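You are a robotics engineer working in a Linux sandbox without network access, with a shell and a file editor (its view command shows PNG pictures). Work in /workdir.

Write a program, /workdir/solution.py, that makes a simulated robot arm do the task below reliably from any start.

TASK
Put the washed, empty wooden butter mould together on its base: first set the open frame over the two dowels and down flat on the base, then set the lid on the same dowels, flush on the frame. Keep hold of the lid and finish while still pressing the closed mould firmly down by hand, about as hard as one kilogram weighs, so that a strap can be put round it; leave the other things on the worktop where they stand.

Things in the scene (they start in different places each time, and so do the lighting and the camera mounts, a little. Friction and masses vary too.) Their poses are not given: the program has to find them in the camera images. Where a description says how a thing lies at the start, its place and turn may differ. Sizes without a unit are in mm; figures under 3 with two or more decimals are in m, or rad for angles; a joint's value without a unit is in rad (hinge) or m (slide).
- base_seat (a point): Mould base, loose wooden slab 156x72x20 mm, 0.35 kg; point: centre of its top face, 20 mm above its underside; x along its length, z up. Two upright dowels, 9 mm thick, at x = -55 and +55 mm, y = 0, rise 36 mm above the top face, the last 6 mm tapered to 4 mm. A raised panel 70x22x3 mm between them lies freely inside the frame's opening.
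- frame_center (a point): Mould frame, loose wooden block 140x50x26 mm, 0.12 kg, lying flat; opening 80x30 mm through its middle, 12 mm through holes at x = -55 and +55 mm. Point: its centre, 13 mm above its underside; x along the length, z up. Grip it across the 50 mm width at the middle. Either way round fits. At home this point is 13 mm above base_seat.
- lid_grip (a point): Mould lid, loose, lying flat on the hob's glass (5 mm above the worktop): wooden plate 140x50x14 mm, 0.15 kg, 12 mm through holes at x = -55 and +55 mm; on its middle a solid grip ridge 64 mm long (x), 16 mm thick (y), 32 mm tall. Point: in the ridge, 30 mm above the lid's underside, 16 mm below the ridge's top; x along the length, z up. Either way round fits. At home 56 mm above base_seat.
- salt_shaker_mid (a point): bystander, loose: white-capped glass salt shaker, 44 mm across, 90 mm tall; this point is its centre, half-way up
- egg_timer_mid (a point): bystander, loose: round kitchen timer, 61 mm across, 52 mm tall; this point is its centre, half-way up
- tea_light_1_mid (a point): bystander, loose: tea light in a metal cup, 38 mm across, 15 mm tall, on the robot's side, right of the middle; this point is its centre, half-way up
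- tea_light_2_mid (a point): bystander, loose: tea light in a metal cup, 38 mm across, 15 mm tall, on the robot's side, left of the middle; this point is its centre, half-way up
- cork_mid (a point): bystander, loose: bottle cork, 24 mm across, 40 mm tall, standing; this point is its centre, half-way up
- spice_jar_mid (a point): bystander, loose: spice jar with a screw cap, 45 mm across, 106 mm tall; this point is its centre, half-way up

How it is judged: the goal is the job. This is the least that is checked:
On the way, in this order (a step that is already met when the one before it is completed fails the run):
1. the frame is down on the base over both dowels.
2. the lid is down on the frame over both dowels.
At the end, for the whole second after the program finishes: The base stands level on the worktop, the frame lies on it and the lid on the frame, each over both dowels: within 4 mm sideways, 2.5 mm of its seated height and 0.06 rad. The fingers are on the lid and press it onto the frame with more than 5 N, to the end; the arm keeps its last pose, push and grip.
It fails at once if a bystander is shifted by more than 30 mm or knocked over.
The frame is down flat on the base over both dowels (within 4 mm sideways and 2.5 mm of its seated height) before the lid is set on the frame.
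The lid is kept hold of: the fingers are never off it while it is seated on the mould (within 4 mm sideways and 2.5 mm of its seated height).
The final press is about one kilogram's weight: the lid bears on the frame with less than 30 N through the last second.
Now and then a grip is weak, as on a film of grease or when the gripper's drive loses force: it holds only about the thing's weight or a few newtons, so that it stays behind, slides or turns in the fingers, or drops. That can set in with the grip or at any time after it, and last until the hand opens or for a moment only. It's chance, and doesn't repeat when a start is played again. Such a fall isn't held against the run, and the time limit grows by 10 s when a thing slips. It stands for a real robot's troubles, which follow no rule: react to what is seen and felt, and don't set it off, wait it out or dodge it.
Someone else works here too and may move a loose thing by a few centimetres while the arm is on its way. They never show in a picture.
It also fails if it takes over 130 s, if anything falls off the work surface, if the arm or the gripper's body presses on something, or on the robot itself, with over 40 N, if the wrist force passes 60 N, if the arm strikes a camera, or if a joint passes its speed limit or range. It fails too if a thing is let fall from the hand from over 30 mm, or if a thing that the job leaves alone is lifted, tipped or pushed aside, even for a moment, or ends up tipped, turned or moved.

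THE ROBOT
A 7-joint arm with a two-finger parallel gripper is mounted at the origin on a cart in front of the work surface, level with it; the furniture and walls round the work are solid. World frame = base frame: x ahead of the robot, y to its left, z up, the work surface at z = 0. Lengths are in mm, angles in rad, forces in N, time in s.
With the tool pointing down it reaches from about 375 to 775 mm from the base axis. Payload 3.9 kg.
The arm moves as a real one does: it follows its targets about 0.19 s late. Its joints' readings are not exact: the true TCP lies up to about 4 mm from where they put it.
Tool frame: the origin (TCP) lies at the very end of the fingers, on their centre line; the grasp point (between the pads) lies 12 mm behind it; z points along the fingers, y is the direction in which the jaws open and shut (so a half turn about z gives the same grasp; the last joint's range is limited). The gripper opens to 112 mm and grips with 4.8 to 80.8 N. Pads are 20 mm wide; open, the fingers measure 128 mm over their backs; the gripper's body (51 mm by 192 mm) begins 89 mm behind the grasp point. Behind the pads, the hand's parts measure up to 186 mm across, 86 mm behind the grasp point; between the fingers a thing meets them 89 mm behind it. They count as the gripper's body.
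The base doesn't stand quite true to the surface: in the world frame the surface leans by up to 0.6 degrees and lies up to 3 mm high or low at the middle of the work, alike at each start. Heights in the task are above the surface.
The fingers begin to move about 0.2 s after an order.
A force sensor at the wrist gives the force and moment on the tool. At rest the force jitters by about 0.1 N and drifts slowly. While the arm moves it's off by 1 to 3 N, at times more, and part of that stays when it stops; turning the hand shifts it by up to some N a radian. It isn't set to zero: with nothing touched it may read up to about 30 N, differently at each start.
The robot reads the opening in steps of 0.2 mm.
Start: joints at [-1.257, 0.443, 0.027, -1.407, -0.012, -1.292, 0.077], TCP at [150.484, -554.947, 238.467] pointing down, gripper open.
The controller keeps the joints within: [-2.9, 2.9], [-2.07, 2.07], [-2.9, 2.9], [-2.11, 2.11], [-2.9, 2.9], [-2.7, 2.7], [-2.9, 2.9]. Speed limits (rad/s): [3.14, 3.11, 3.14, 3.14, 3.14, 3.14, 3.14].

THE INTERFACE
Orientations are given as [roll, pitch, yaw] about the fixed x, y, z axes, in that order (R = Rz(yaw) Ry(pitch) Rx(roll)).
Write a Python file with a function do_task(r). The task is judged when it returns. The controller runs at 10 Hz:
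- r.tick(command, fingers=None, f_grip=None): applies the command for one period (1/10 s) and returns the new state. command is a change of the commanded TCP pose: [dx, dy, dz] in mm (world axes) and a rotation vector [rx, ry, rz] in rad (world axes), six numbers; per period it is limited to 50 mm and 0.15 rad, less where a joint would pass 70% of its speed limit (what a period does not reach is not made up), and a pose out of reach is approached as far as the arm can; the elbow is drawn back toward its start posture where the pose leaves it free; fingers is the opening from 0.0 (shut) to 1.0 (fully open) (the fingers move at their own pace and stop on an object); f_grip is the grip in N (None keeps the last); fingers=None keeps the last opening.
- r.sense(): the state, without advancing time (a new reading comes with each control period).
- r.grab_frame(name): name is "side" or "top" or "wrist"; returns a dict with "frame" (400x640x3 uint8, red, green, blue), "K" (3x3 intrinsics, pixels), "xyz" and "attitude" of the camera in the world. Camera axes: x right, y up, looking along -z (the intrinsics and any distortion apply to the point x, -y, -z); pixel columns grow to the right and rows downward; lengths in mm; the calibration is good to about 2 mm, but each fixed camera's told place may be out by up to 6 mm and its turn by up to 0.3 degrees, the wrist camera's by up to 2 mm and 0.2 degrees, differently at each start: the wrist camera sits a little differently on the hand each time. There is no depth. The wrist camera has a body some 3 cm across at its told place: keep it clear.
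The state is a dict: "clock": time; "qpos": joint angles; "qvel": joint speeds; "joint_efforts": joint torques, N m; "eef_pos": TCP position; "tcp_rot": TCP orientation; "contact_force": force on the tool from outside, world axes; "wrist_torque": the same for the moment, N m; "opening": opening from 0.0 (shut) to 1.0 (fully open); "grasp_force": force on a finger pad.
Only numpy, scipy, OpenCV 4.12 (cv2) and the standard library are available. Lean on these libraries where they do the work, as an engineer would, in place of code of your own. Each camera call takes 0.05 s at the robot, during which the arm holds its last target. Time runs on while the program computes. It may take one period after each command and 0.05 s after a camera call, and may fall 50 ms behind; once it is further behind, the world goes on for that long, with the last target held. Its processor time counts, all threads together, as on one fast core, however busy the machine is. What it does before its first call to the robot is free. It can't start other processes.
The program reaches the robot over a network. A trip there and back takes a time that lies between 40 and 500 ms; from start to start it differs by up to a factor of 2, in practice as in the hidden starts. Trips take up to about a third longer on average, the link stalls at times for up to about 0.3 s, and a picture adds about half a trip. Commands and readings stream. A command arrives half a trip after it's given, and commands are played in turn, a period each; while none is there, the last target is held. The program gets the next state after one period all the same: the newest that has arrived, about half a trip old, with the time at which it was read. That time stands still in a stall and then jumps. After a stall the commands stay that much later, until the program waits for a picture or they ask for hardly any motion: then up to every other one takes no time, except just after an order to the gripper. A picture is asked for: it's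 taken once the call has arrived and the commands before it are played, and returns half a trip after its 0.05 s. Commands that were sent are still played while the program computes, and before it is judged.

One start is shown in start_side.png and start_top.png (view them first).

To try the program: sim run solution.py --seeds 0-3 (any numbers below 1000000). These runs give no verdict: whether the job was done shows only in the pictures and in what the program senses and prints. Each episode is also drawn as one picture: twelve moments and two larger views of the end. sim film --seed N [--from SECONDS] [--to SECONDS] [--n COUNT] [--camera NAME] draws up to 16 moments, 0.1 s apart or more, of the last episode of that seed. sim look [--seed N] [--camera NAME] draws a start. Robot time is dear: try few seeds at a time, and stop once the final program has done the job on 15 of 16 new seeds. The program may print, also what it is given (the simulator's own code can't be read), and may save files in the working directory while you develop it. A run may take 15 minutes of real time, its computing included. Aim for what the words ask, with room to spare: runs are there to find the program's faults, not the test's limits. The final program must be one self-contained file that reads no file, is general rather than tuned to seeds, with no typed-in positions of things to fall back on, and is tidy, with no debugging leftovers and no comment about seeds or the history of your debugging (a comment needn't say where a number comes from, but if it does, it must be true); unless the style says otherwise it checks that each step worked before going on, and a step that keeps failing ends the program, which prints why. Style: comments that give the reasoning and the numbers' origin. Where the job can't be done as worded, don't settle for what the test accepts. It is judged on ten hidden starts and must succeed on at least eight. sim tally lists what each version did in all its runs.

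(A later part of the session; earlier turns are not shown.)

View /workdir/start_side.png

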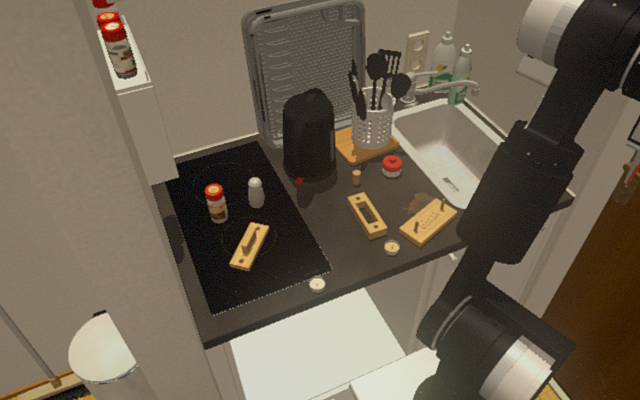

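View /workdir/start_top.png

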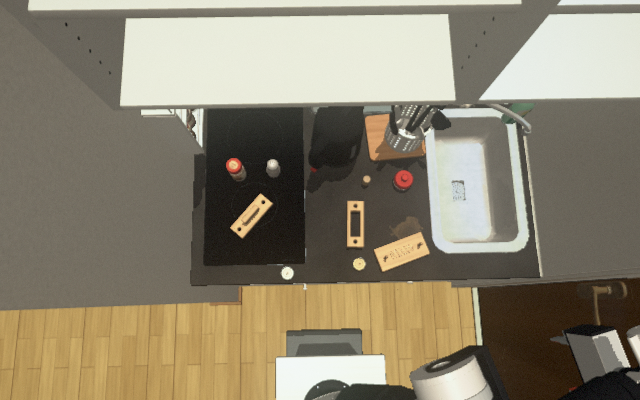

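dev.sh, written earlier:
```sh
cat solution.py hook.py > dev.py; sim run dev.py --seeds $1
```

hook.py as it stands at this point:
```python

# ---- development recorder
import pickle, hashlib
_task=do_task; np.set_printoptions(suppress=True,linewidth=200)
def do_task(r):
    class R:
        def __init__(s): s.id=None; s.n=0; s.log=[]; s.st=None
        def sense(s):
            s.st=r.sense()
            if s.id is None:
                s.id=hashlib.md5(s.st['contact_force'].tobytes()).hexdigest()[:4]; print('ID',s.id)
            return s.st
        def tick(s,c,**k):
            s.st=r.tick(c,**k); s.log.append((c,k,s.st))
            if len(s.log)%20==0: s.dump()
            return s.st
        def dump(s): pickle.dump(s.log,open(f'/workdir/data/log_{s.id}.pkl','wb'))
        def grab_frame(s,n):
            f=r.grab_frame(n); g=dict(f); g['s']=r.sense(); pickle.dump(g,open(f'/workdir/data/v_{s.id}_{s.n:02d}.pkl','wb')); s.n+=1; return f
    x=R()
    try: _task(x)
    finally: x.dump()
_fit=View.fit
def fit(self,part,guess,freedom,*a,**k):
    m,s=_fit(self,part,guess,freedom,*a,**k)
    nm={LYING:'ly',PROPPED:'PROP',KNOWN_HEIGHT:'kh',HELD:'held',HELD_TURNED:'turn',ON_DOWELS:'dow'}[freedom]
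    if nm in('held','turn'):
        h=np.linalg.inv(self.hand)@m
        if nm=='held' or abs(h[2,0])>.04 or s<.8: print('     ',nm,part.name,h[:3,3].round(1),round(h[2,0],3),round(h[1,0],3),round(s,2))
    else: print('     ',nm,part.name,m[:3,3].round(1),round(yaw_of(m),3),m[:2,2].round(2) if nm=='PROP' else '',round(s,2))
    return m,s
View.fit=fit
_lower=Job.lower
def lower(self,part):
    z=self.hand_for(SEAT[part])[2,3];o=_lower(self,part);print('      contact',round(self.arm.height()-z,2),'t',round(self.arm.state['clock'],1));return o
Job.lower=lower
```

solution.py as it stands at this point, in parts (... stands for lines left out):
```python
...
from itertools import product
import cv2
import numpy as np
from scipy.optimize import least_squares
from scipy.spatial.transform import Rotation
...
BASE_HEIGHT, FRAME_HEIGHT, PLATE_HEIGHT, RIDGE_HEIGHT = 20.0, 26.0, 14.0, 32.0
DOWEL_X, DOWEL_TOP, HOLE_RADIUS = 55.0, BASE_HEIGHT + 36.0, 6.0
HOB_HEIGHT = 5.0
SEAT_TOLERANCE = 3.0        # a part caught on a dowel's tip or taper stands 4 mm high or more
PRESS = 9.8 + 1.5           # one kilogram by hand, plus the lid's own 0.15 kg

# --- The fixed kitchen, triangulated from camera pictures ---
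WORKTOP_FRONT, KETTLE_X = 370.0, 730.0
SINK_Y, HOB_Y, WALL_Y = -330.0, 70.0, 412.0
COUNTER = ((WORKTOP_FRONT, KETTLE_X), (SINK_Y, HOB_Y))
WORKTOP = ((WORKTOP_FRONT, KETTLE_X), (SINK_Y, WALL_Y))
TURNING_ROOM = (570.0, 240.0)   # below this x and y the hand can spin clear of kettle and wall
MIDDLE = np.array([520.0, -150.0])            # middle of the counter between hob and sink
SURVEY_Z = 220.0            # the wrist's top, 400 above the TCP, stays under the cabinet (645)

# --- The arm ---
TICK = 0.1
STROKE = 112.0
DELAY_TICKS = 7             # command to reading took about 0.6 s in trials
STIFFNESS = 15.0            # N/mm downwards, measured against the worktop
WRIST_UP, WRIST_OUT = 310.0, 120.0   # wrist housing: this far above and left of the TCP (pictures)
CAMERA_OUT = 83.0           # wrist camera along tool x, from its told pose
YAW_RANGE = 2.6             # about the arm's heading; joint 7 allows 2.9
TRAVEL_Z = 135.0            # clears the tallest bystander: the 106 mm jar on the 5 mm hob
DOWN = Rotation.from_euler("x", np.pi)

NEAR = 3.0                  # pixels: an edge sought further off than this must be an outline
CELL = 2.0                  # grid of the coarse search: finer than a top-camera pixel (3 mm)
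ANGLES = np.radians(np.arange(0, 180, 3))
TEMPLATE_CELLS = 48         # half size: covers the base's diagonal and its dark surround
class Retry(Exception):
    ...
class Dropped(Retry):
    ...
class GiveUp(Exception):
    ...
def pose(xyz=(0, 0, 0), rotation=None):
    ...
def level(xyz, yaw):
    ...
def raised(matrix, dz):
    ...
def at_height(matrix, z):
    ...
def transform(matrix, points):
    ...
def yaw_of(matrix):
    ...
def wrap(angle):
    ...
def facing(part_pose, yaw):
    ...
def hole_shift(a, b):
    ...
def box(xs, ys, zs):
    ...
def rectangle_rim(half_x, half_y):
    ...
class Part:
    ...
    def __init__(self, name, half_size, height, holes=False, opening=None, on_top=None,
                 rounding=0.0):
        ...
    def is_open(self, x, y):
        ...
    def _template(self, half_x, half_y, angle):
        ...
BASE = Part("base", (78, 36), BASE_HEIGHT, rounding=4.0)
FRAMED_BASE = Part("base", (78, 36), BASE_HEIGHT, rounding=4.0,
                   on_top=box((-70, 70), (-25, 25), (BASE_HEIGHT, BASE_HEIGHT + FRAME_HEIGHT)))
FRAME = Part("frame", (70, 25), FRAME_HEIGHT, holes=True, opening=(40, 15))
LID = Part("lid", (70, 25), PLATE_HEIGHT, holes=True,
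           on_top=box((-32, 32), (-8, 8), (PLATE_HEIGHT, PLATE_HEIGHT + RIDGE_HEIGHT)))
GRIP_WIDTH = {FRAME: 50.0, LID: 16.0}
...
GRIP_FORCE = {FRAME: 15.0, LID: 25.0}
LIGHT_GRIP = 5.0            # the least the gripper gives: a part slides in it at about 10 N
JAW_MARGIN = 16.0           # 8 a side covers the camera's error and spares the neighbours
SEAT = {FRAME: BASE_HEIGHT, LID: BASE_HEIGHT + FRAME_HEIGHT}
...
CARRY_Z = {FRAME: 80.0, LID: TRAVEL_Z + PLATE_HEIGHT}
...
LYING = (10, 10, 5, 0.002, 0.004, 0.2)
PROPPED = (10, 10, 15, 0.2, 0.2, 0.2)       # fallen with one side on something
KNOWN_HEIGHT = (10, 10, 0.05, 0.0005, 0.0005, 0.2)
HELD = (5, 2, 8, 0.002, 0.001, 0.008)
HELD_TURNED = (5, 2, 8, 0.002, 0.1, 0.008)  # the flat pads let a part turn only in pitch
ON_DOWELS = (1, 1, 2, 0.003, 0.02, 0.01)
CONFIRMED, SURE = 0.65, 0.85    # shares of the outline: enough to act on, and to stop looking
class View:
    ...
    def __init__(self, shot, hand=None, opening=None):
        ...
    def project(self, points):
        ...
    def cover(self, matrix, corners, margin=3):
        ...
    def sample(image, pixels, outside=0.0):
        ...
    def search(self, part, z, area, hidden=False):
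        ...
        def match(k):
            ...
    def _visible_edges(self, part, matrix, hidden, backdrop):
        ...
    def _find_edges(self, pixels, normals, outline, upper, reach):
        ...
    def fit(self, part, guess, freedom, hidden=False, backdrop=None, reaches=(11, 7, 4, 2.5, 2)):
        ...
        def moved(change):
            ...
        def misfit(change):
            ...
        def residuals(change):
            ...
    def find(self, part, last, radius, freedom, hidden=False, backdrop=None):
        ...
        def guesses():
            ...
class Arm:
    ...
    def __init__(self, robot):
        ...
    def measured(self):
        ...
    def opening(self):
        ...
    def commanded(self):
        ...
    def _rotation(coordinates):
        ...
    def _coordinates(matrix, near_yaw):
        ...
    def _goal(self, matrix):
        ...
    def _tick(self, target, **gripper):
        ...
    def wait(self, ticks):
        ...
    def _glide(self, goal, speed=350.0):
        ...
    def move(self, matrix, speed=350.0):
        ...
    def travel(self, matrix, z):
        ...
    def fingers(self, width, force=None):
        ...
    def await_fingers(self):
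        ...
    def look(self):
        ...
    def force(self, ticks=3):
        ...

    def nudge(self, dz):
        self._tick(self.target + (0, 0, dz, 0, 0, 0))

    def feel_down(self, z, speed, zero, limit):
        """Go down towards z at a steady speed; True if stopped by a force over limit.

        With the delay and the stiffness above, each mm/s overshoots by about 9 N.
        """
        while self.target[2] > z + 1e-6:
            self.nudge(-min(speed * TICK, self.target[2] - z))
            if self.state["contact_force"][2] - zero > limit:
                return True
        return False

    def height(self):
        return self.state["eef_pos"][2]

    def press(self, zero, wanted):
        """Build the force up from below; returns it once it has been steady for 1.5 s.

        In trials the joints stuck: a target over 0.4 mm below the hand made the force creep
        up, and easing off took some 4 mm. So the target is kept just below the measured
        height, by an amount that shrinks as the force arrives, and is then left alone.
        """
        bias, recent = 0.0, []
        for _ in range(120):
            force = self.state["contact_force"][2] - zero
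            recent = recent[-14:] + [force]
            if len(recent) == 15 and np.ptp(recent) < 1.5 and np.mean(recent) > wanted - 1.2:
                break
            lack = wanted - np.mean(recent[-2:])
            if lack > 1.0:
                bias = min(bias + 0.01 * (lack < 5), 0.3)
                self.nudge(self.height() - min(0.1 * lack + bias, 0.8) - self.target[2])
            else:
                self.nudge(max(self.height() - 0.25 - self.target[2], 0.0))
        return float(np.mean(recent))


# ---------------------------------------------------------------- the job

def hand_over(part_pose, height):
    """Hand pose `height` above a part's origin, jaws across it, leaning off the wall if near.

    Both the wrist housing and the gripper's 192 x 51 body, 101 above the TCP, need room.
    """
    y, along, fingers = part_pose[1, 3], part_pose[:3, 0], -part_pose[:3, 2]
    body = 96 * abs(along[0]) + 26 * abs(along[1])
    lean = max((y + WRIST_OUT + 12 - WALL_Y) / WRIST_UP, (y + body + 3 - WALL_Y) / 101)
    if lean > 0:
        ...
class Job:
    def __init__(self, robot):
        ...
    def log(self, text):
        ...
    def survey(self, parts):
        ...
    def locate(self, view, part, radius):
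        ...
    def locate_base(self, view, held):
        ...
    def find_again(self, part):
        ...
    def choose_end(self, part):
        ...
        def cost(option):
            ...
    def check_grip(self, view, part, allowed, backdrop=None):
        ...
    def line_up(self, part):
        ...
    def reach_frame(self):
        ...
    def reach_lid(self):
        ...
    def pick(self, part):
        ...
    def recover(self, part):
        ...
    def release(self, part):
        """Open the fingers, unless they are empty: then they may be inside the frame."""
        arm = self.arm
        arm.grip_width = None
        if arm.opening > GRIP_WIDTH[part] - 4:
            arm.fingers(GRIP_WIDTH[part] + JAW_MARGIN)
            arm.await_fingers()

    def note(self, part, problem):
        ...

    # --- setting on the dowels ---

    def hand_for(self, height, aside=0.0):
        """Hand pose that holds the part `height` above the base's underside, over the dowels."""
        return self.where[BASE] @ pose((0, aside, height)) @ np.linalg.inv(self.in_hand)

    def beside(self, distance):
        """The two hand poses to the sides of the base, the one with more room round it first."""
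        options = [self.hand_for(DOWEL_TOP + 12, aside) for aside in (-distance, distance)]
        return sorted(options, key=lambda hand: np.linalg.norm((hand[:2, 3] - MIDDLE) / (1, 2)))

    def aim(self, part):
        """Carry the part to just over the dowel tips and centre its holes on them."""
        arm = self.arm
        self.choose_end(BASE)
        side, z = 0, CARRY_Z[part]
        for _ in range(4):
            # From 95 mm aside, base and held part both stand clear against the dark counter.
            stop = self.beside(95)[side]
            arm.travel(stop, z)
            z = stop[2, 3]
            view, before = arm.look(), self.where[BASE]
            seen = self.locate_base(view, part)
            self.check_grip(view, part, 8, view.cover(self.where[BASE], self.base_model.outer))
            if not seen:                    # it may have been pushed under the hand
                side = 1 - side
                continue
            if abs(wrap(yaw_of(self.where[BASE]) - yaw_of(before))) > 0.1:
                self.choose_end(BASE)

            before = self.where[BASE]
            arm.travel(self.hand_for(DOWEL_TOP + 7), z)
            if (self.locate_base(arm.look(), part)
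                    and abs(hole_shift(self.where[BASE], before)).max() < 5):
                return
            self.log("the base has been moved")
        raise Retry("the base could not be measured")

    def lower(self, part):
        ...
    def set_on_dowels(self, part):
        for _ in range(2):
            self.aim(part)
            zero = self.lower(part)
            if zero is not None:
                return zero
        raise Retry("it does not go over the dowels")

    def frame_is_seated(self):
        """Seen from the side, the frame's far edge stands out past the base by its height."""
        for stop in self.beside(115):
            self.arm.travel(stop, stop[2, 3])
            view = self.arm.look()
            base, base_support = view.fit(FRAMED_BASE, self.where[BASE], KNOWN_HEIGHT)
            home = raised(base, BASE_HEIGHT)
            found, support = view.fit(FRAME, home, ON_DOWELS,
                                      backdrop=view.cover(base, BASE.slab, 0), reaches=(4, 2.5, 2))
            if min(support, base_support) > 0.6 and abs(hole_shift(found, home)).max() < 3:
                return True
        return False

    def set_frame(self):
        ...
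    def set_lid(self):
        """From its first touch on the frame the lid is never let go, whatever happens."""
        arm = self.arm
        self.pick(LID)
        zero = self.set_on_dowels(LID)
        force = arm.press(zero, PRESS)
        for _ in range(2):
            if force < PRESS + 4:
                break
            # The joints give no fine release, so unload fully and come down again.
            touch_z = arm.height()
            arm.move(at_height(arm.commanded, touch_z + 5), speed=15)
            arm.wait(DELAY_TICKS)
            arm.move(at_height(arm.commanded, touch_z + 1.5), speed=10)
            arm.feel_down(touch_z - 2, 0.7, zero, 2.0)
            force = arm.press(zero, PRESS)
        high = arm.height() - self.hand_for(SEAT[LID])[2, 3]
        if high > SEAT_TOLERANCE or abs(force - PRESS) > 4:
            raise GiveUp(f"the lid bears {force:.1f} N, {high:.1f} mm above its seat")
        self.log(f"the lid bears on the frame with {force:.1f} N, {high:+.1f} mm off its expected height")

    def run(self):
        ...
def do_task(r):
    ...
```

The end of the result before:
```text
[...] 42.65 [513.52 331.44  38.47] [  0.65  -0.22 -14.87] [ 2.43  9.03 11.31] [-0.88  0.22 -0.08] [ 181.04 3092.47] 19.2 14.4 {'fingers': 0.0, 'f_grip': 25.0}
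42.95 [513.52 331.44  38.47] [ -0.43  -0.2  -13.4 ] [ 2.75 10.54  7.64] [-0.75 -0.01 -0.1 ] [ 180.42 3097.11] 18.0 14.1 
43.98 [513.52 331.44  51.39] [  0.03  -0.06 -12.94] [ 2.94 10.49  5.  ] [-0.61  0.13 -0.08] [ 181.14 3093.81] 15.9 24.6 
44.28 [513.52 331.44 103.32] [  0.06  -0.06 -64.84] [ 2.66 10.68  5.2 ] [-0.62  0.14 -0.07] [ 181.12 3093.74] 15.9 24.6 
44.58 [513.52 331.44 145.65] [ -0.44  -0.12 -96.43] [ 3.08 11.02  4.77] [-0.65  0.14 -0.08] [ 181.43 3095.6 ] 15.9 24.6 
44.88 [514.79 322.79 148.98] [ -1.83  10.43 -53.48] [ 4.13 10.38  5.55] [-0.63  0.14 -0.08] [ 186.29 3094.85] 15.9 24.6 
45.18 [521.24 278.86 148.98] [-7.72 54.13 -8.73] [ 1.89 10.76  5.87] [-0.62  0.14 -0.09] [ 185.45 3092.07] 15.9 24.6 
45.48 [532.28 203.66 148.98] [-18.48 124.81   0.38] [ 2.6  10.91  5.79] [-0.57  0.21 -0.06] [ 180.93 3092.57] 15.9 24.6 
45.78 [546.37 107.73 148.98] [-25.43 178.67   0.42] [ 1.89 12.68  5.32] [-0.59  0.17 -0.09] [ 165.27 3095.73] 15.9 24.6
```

```bash
cd /workdir; python3 - <<'E'
s=open('solution.py').read()
def rep(a,b):
    global s
    assert s.count(a)==1,a
    s=s.replace(a,b)
a=s.index("    def press(self");b=s.index("# ---------------------------------------------------------------- the job")
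s=s[:a]+'''    def press(self, zero, wanted):
        """Build the force up from below; returns it once it has been steady for 1.5 s.

        In trials the joints stuck: any lasting gap between target and hand made the force
        creep up, and easing off took a target some 4 mm higher. So the target follows the
        measured pose, lower only while force is lacking, and is left alone once it is right.
        """
        depth, recent, right = 0.0, [], False
        for _ in range(200):
            recent = recent[-14:] + [self.state["contact_force"][2] - zero]
            lack = wanted - np.mean(recent[-2:])
            was_right, right = right, -3.0 < lack < (2.0 if right else 1.2)
            if right and len(recent) == 15 and np.ptp(recent) < 1.2:
                break
            if right and was_right:
                self.wait(1)
                continue
            if right:
                depth = 0.1
            elif lack > 0:
                depth = np.clip(depth + 0.015, min(0.1 * lack, 0.7), 0.9)
            else:
                depth = max(min(depth, 0.0) - 0.25, -8.0)
            self._tick(self._coordinates(raised(self.measured(), -depth), self.target[3]))
        return float(np.mean(recent))


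'''+s[b:]
a=s.index("        for _ in range(2):\n            if force < PRESS + 4");b=s.index("        high = arm.height() - self.hand_for(SEAT[LID])")
s=s[:a]+s[b:]
rep("abs(force - PRESS) > 4","abs(force - PRESS) > 5")
a=s.index("    def beside(self");b=s.index("    def aim(self")
s=s[:a]+'''    def beside(self, distance):
        """Hand pose to one side of the base: a side with room, and the nearer if both have it.

        Taking the nearer also avoids carrying a part, which may fall, across the dowels.
        """
        def cost(hand):
            place = hand[:2, 3]
            return (10 * np.linalg.norm(place - np.clip(place, *FREE_COUNTER))
                    + np.linalg.norm(place - self.arm.target[:2]))

        return min((self.hand_for(DOWEL_TOP + 12, side * distance) for side in (-1, 1)), key=cost)

'''+s[b:]
rep("MIDDLE = np.array([520.0, -150.0])            # middle of the counter between hob and sink\n","FREE_COUNTER = ((430.0, -320.0), (590.0, -20.0))  # a part held here clears kettle and hob things\n")
rep('''        side, z = 0, CARRY_Z[part]
        for _ in range(4):
            # From 95 mm aside, base and held part both stand clear against the dark counter.
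            stop = self.beside(95)[side]
''','''        z = CARRY_Z[part]
        # From 95 mm aside, base and held part both stand clear against the dark counter;
        # further off if the base has been pushed under the hand.
        for distance in (95, 135, 95):
            stop = self.beside(distance)
''')
rep('''            if not seen:                    # it may have been pushed under the hand
                side = 1 - side
                continue''','''            if not seen:
                continue''')
rep('''        for stop in self.beside(115):
''','''        for distance in (115, 145):
            stop = self.beside(distance)
''')
rep('''        arm.grip_width = None
        if arm.opening > GRIP_WIDTH[part] - 4:
''','''        if arm.grip_width is None:
            arm.await_fingers()
        arm.grip_width = None
        if arm.opening > 2:
''')
rep("STIFFNESS = 15.0            # N/mm downwards, measured against the worktop\n","")
rep("With the delay and the stiffness above, each mm/s overshoots by about 9 N.","Against the worktop the arm gave 15 N/mm, so with its delay each mm/s overshoots by 9 N.")
open('solution.py','w').write(s)
h=open('hook.py').read()
h=h.replace("if nm=='held' or abs(h[2,0])>.04 or s<.8: print","if nm=='held' or s<.8: print").replace("    else: print('     ',nm","    elif s<.9 or nm in('PROP','ly'): print('     ',nm")
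h=h.replace("    try: _task(x)\n","    try:\n        _task(x); f0=x.st['contact_force'][2]; print('      after',np.round([x.tick([0]*6)['contact_force'][2]-f0 for _ in range(20)][3::4],1))\n")
open('hook.py','w').write(h)
E
rm data/v_*; bash dev.sh 20-27
```

```text
seed 20: ran (97.83 s, 0.22 s of it while the program computed)
  peaks (forces smoothed over 0.04 s; joint_speed as a share of its limit): {'wrist_N': 18.35, 'joint_speed': 0.21}; upsets: ['mould_frame was moved 26 mm at 3.1 s']
  printed:
    ID e14f
          ly frame [ 445.5 -216.5    0.4] -0.593  0.17
          ly frame [ 428.3 -204.9    0.5] -0.594  1.0
          ly frame [ 428.7 -204.7   -0.3] -0.593  1.0
          held frame [-0.1 -0.7 21.3] 0.0 -0.002 0.97
      11.4 s  frame: the frame has slipped in the fingers
          ly frame [ 430.  -204.     0.1] -0.592  1.0
          ly frame [ 430.3 -204.4   -0.4] -0.592  0.99
          held frame [ 0.  -0.6  6.8] 0.0 -0.002 0.98
          held frame [-0.  -0.7  7.1] 0.0 -0.002 0.88
      31.9 s  the frame caught 4 mm above its seat
          contact 25.44 t 33.1
          held frame [ 0.  -0.7 10.2] 0.0 -0.003 0.95
          contact 0.6 t 46.2
      49.8 s  the frame is in place
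          ly lid [564.6 177.4   6.8] 0.747  1.0
          ly lid [564.9 177.5   6.7] 0.748  1.0
          held lid [-0.4 -0.5 12. ] 0.001 -0.003 1.0
          held lid [-0.3 -0.6 13.3] 0.001 -0.002 1.0
          contact 1.0 t 76.0
      94.1 s  the lid bears on the frame with 14.6 N, +0.9 mm off its expected height
      94.1 s  the lid is in place
          after [-1.7 -2.2 -2.1 -2.1 -2.2]
seed 21: stopped at 150.01 s: out of time (150.01 s, 1.8 s of it while the program computed)
  peaks (forces smoothed over 0.04 s; joint_speed as a share of its limit): {'wrist_N': 10.25, 'joint_speed': 0.42}
  printed:
    ID 8370
          ly frame [562.7 -33.7   1.1] 0.461  1.0
          ly frame [563.  -33.5   1.6] 0.461  0.92
          held frame [-0.5 -0.6  7.1] 0.001 -0.0 1.0
          held frame [-0.5 -0.7  8.9] 0.001 -0.002 0.85
          contact -1.73 t 26.9
          kh base [ 490.3 -206.2   -0.1] 1.67  0.71
      31.7 s  the frame is in place
          ly lid [572.7 200.7   9.7] 2.877  0.97
          ly lid [573.2 200.4   7.5] 2.873  1.0
          held lid [ 0.4 -0.5 12.9] 0.001 -0.002 1.0
          kh base [ 491.6 -205.7   -0.1] 1.686  0.81
          kh base [ 491.6 -205.7   -0.1] 1.685  0.83
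          kh base [ 491.5 -216.7   -0.1] 1.73  0.85
          kh base [ 489.7 -189.9   -0.1] 1.68  0.0
          kh base [ 495.2 -239.6   -0.1] 1.735  0.3
          kh base [ 488.  -175.    -0.1] 1.678  0.0
          held lid [ 0.7 -0.6 14.7] 0.001 -0.003 1.0
          kh base [ 496.5 -215.9   -0.1] 1.728  0.0
      52.2 s  the base has been moved
          kh base [ 489.6 -206.5   -0.1] 1.663  0.66
          held lid [ 0.7 -0.6 14.8] 0.001 -0.003 1.0
      56.7 s  the base has been moved
          kh base [ 491.6 -205.9   -0.1] 1.686  0.86
          held lid [ 0.6 -0.6 14.7] 0.001 -0.003 1.0
      60.6 s  the base has been moved
      60.6 s  lid: the base could not be measured
          ly lid [572.6 199.9   9.4] 2.873  0.94
          ly lid [572.9 199.9   7.4] 2.873  1.0
          held lid [ 0.  -0.5 12.9] 0.0 -0.002 1.0
          kh base [ 491.6 -205.9   -0.1] 1.686  0.8
          kh base [ 491.6 -205.9   -0.1] 1.686  0.8
          kh base [ 491.5 -216.6   -0.1] 1.732  0.82
          kh base [ 489.7 -189.8   -0.1] 1.68  0.0
          kh base [ 495.3 -240.3   -0.1] 1.733  0.27
          kh base [ 488.4 -178.9   -0.1] 1.679  0.03
          held lid [ 0.3 -0.7 14.7] 0.001 -0.002 1.0
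          kh base [ 496.4 -215.8   -0.1] 1.728  0.0
      84.8 s  the base has been moved
          kh base [ 489.6 -206.4   -0.1] 1.662  0.67
          held lid [ 0.3 -0.6 14.7] 0.001 -0.003 1.0
      89.2 s  the base has been moved
          kh base [ 491.6 -206.    -0.1] 1.687  0.82
          kh base [ 491.6 -206.    -0.1] 1.687  0.82
          kh base [ 491.5 -216.6   -0.1] 1.732  0.85
          kh base [ 489.7 -189.8   -0.1] 1.68  0.0
          kh base [ 495.3 -240.6   -0.1] 1.732  0.27
          kh base [ 487.9 -174.9   -0.1] 1.678  0.0
          held lid [ 0.3 -0.6 14.7] 0.001 -0.002 1.0
          kh base [ 495.9 -212.7   -0.1] 1.727  0.85
      93.3 s  the base has been moved
      93.3 s  lid: the base could not be measured
          ly lid [572.6 199.2   9.4] 2.872  0.91
          ly lid [573.  199.1   7.5] 2.873  1.0
          held lid [ 0.1 -0.5 12.8] 0.0 -0.002 1.0
          kh base [ 491.6 -206.    -0.1] 1.686  0.81
          kh base [ 491.6 -206.    -0.1] 1.686  0.8
          kh base [ 491.5 -216.6   -0.1] 1.732  0.82
          kh base [ 489.7 -190.    -0.1] 1.68  0.0
          kh base [ 495.2 -239.5   -0.1] 1.733  0.27
          kh base [ 488.  -175.1   -0.1] 1.68  0.0
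          held lid [ 0.2 -0.6 14.6] 0.0 -0.002 1.0
          kh base [ 496.4 -215.8   -0.1] 1.729  0.0
     117.7 s  the base has been moved
          kh base [ 489.6 -206.5   -0.1] 1.661  0.67
          held lid [ 0.3 -0.6 14.7] 0.001 -0.002 1.0
     122.2 s  the base has been moved
          kh base [ 491.7 -206.    -0.1] 1.687  0.8
          kh base [ 491.6 -206.    -0.1] 1.687  0.86
          held lid [ 0.3 -0.6 14.6] 0.001 -0.002 1.0
     126.2 s  the base has been moved
     126.2 s  lid: the base could not be measured
          ly lid [571.8 198.5   9.3] 2.871  0.92
          ly lid [572.1 198.5   7.5] 2.872  1.0
          held lid [ 0.  -0.5 12.9] 0.0 -0.002 1.0
          kh base [ 491.6 -205.9   -0.1] 1.687  0.7
          kh base [ 491.6 -205.9   -0.1] 1.686  0.84
          kh base [ 491.5 -216.6   -0.1] 1.733  0.82
          kh base [ 489.7 -189.8   -0.1] 1.68  0.0
          kh base [ 495.3 -240.1   -0.1] 1.733  0.3
          kh base [ 488.4 -179.    -0.1] 1.679  0.03
          held lid [ 0.2 -0.6 14.6] 0.001 -0.002 1.0
seed 22: ran (83.4 s, 0.14 s of it while the program computed)
  peaks (forces smoothed over 0.04 s; joint_speed as a share of its limit): {'wrist_N': 14.21, 'joint_speed': 0.32}
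  printed:
    ID 1970
          ly frame [ 462.  -197.4   -0.6] -1.613  1.0
          ly frame [ 462.3 -197.2   -1.6] -1.613  1.0
          held frame [-0.  -0.5  7.3] 0.0 0.0 1.0
          held frame [-0.  -0.6  7.3] 0.0 -0.001 0.99
          contact 1.0 t 27.3
      31.2 s  the frame is in place
          ly lid [571.8 249.    5.8] -0.105  1.0
          ly lid [571.7 249.2   5.3] -0.107  0.87
          held lid [-0.5 -0.5 14.2] 0.002 -0.003 1.0
          held lid [-0.3 -0.6 15.6] 0.002 -0.003 1.0
          contact -0.07 t 59.6
      79.6 s  the lid bears on the frame with 9.0 N, -0.1 mm off its expected height
      79.6 s  the lid is in place
          after [-0.2 -0.1 -0.2 -0.2 -0.1]
seed 23: ran (82.74 s, 0.56 s of it while the program computed)
  peaks (forces smoothed over 0.04 s; joint_speed as a share of its limit): {'wrist_N': 15.87, 'joint_speed': 0.42}; upsets: ['mould_frame was moved 27 mm at 4.3 s']
  printed:
    ID 326e
          ly frame [616.3 -19.6   3.9] 0.464  0.34
          ly frame [634.  -10.6   2.4] 0.465  0.99
          ly frame [634.8 -10.5   2.8] 0.465  0.95
          held frame [-0.  -0.7 22.3] 0.001 0.002 0.92
      14.0 s  frame: the frame has slipped in the fingers
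          ly frame [636.  -10.1   3.8] 0.464  0.79
          ly frame [636.  -10.1   3.8] 0.464  0.78
          ly frame [617.9 -19.3   6.2] 0.463  0.15
          ly frame [654.7  -0.7   4.9] 0.465  0.19
          ly frame [617.9 -19.3   6.2] 0.463  0.15
          ly frame [655.3  -0.5   5.4] 0.466  0.19
          PROP frame [636.4  -9.6   5. ] 0.464 [-0.01 -0.02] 0.78
          PROP frame [636.4  -9.6   5. ] 0.464 [-0.01 -0.02] 0.78
          PROP frame [617.4 -17.6   6.8] 0.463 [ 0.03 -0.07] 0.13
          PROP frame [654.5  -0.    5.1] 0.466 [ 0.02 -0.03] 0.21
          PROP frame [616.9 -17.9   7. ] 0.464 [ 0.04 -0.06] 0.13
          PROP frame [661.9   4.3   5.1] 0.468 [ 0.08 -0.02] 0.08
          ly frame [636.2 -10.    2.7] 0.464  0.88
          held frame [ 0.2 -0.7 12.1] 0.001 0.001 0.88
          held frame [ 0.5 -0.5 11.5] 0.0 -0.001 0.98
          contact -0.76 t 40.5
      44.4 s  the frame is in place
          ly lid [529.8 161.7   9. ] 2.151  1.0
          ly lid [529.7 161.7   8. ] 2.149  1.0
          held lid [ 0.4 -0.5 12. ] 0.001 0.0 1.0
          held lid [ 0.5 -0.5 12.7] 0.001 0.001 0.94
          contact -0.31 t 73.6
      78.9 s  the lid bears on the frame with 12.4 N, -0.4 mm off its expected height
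      78.9 s  the lid is in place
          after [ 0.1 -0.2 -0.1 -0.1 -0.1]
seed 24: ran (64.23 s, 0.31 s of it while the program computed)
  peaks (forces smoothed over 0.04 s; joint_speed as a share of its limit): {'wrist_N': 12.74, 'joint_speed': 0.34}; upsets: ['mould_frame was moved 35 mm at 3.6 s']
  printed:
    ID 4230
          ly frame [ 574.1 -121.8   -6.5] -1.991  0.05
          ly frame [ 548.1 -147.9    0.3] -1.912  1.0
          ly frame [ 547.8 -147.6   -0.3] -1.912  0.99
          held frame [-0.3 -2.3  7.1] -0.0 -0.002 0.99
          kh base [474.  -54.1  -0.3] -2.253  0.04
          turn frame [-0.2 -2.4  7.8] -0.0 -0.003 0.8
          held frame [-0.2 -2.4  7.8] -0.0 -0.003 0.8
          contact -1.06 t 25.7
      29.1 s  the frame is in place
          ly lid [595.3 299.5   7.2] 0.901  0.91
          ly lid [595.3 299.3   7. ] 0.9  0.94
          held lid [-1.6 -1.9 12.8] 0.049 0.002 0.91
          held lid [-2.  -2.1 15.9] 0.05 0.003 1.0
          contact 1.09 t 57.9
      60.6 s  the lid bears on the frame with 13.9 N, +0.3 mm off its expected height
      60.6 s  the lid is in place
          after [ 0.1 -2.  -2.1 -1.9 -2.1]
seed 25: ran (80.0 s, 0.14 s of it while the program computed)
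  peaks (forces smoothed over 0.04 s; joint_speed as a share of its limit): {'wrist_N': 17.26, 'joint_speed': 0.5}
  printed:
    ID 66e8
          ly frame [590.4 -81.9   1.2] -1.832  1.0
          ly frame [590.5 -81.9   0.5] -1.832  1.0
          held frame [-0.5 -2.1  7.5] 0.001 -0.003 1.0
          held frame [-0.4 -2.2  7.5] 0.001 -0.001 0.97
      23.0 s  the frame caught 4 mm above its seat
          contact 29.25 t 24.2
          held frame [-0.5 -2.3 12.7] 0.002 -0.002 0.99
          contact -1.11 t 38.0
      41.6 s  the frame is in place
          ly lid [533.9 156.7   7.9] 0.274  1.0
          ly lid [533.9 156.5   6.5] 0.277  1.0
          held lid [-0.5 -2.  12.5] 0.001 -0.002 1.0
          held lid [-0.2 -2.1 13.5] 0.001 -0.003 0.97
          contact 1.36 t 67.8
      76.4 s  the lid bears on the frame with 13.6 N, +1.1 mm off its expected height
      76.4 s  the lid is in place
          after [ 0.2  0.1  0.   0.  -1.1]
seed 26: ran (75.87 s, 0.14 s of it while the program computed)
  peaks (forces smoothed over 0.04 s; joint_speed as a share of its limit): {'wrist_N': 15.9, 'joint_speed': 0.55}
  printed:
    ID 8926
          ly frame [514.1 -67.5   1.1] -1.75  1.0
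          ly frame [514.1 -67.8   0. ] -1.751  1.0
          held frame [ 0.1 -1.3 21.4] -0.0 0.002 0.98
      12.1 s  frame: the frame has slipped in the fingers
          ly frame [518.4 -68.3   0.9] -1.754  0.98
          ly frame [518.4 -68.6   0. ] -1.753  1.0
          held frame [ 0.  -1.3  7. ] -0.0 0.003 1.0
          held frame [ 0.2 -1.3  7. ] -0.0 0.003 1.0
          contact 0.92 t 35.5
      39.3 s  the frame is in place
          ly lid [507.5 155.8   6.8] -0.473  1.0
          ly lid [507.5 155.8   6.3] -0.475  1.0
          held lid [-0.1 -1.3 12.8] 0.001 0.001 1.0
          held lid [-0.3 -1.4 14.1] 0.001 0.0 1.0
          contact 0.17 t 68.8
      72.0 s  the lid bears on the frame with 13.4 N, +0.0 mm off its expected height
      72.0 s  the lid is in place
          after [0.1 0.2 0.2 0.1 0.2]
seed 27: ran (67.78 s, 0.2 s of it while the program computed)
  peaks (forces smoothed over 0.04 s; joint_speed as a share of its limit): {'wrist_N': 15.53, 'joint_speed': 0.41}; upsets: ['mould_frame was moved 32 mm at 4.0 s']
  printed:
    ID b50b
          ly frame [ 632.7 -137.4   -0.6] -2.36  0.1
          ly frame [ 604.2 -109.2    0.1] -2.363  0.97
          ly frame [ 604.7 -108.8   -0.5] -2.363  1.0
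          held frame [0.3 0.3 8.6] -0.001 -0.001 1.0
          held frame [0.2 0.4 8.3] -0.001 -0.001 1.0
          contact -1.48 t 30.9
      34.8 s  the frame is in place
          ly lid [513.3 212.6   5.7] -1.114  1.0
          ly lid [513.5 212.9   4.7] -1.114  1.0
          held lid [-0.6  0.3 14.5] -0.0 -0.001 1.0
          held lid [-0.5  0.3 15.6] -0.0 -0.001 1.0
          contact 0.25 t 61.9
      64.0 s  the lid bears on the frame with 9.7 N, +0.2 mm off its expected height
      64.0 s  the lid is in place
          after [-0.   0.1  0.   0.  -0.1]
seed 20 drawn, picture: /workdir/pics/film_27_20.png
seed 21 drawn, picture: /workdir/pics/film_27_21.png
seed 22 drawn, picture: /workdir/pics/film_27_22.png
seed 23 drawn, picture: /workdir/pics/film_27_23.png
seed 24 drawn, picture: /workdir/pics/film_27_24.png
seed 25 drawn, picture: /workdir/pics/film_27_25.png
seed 26 drawn, picture: /workdir/pics/film_27_26.png
seed 27 drawn, picture: /workdir/pics/film_27_27.png
8 run
```

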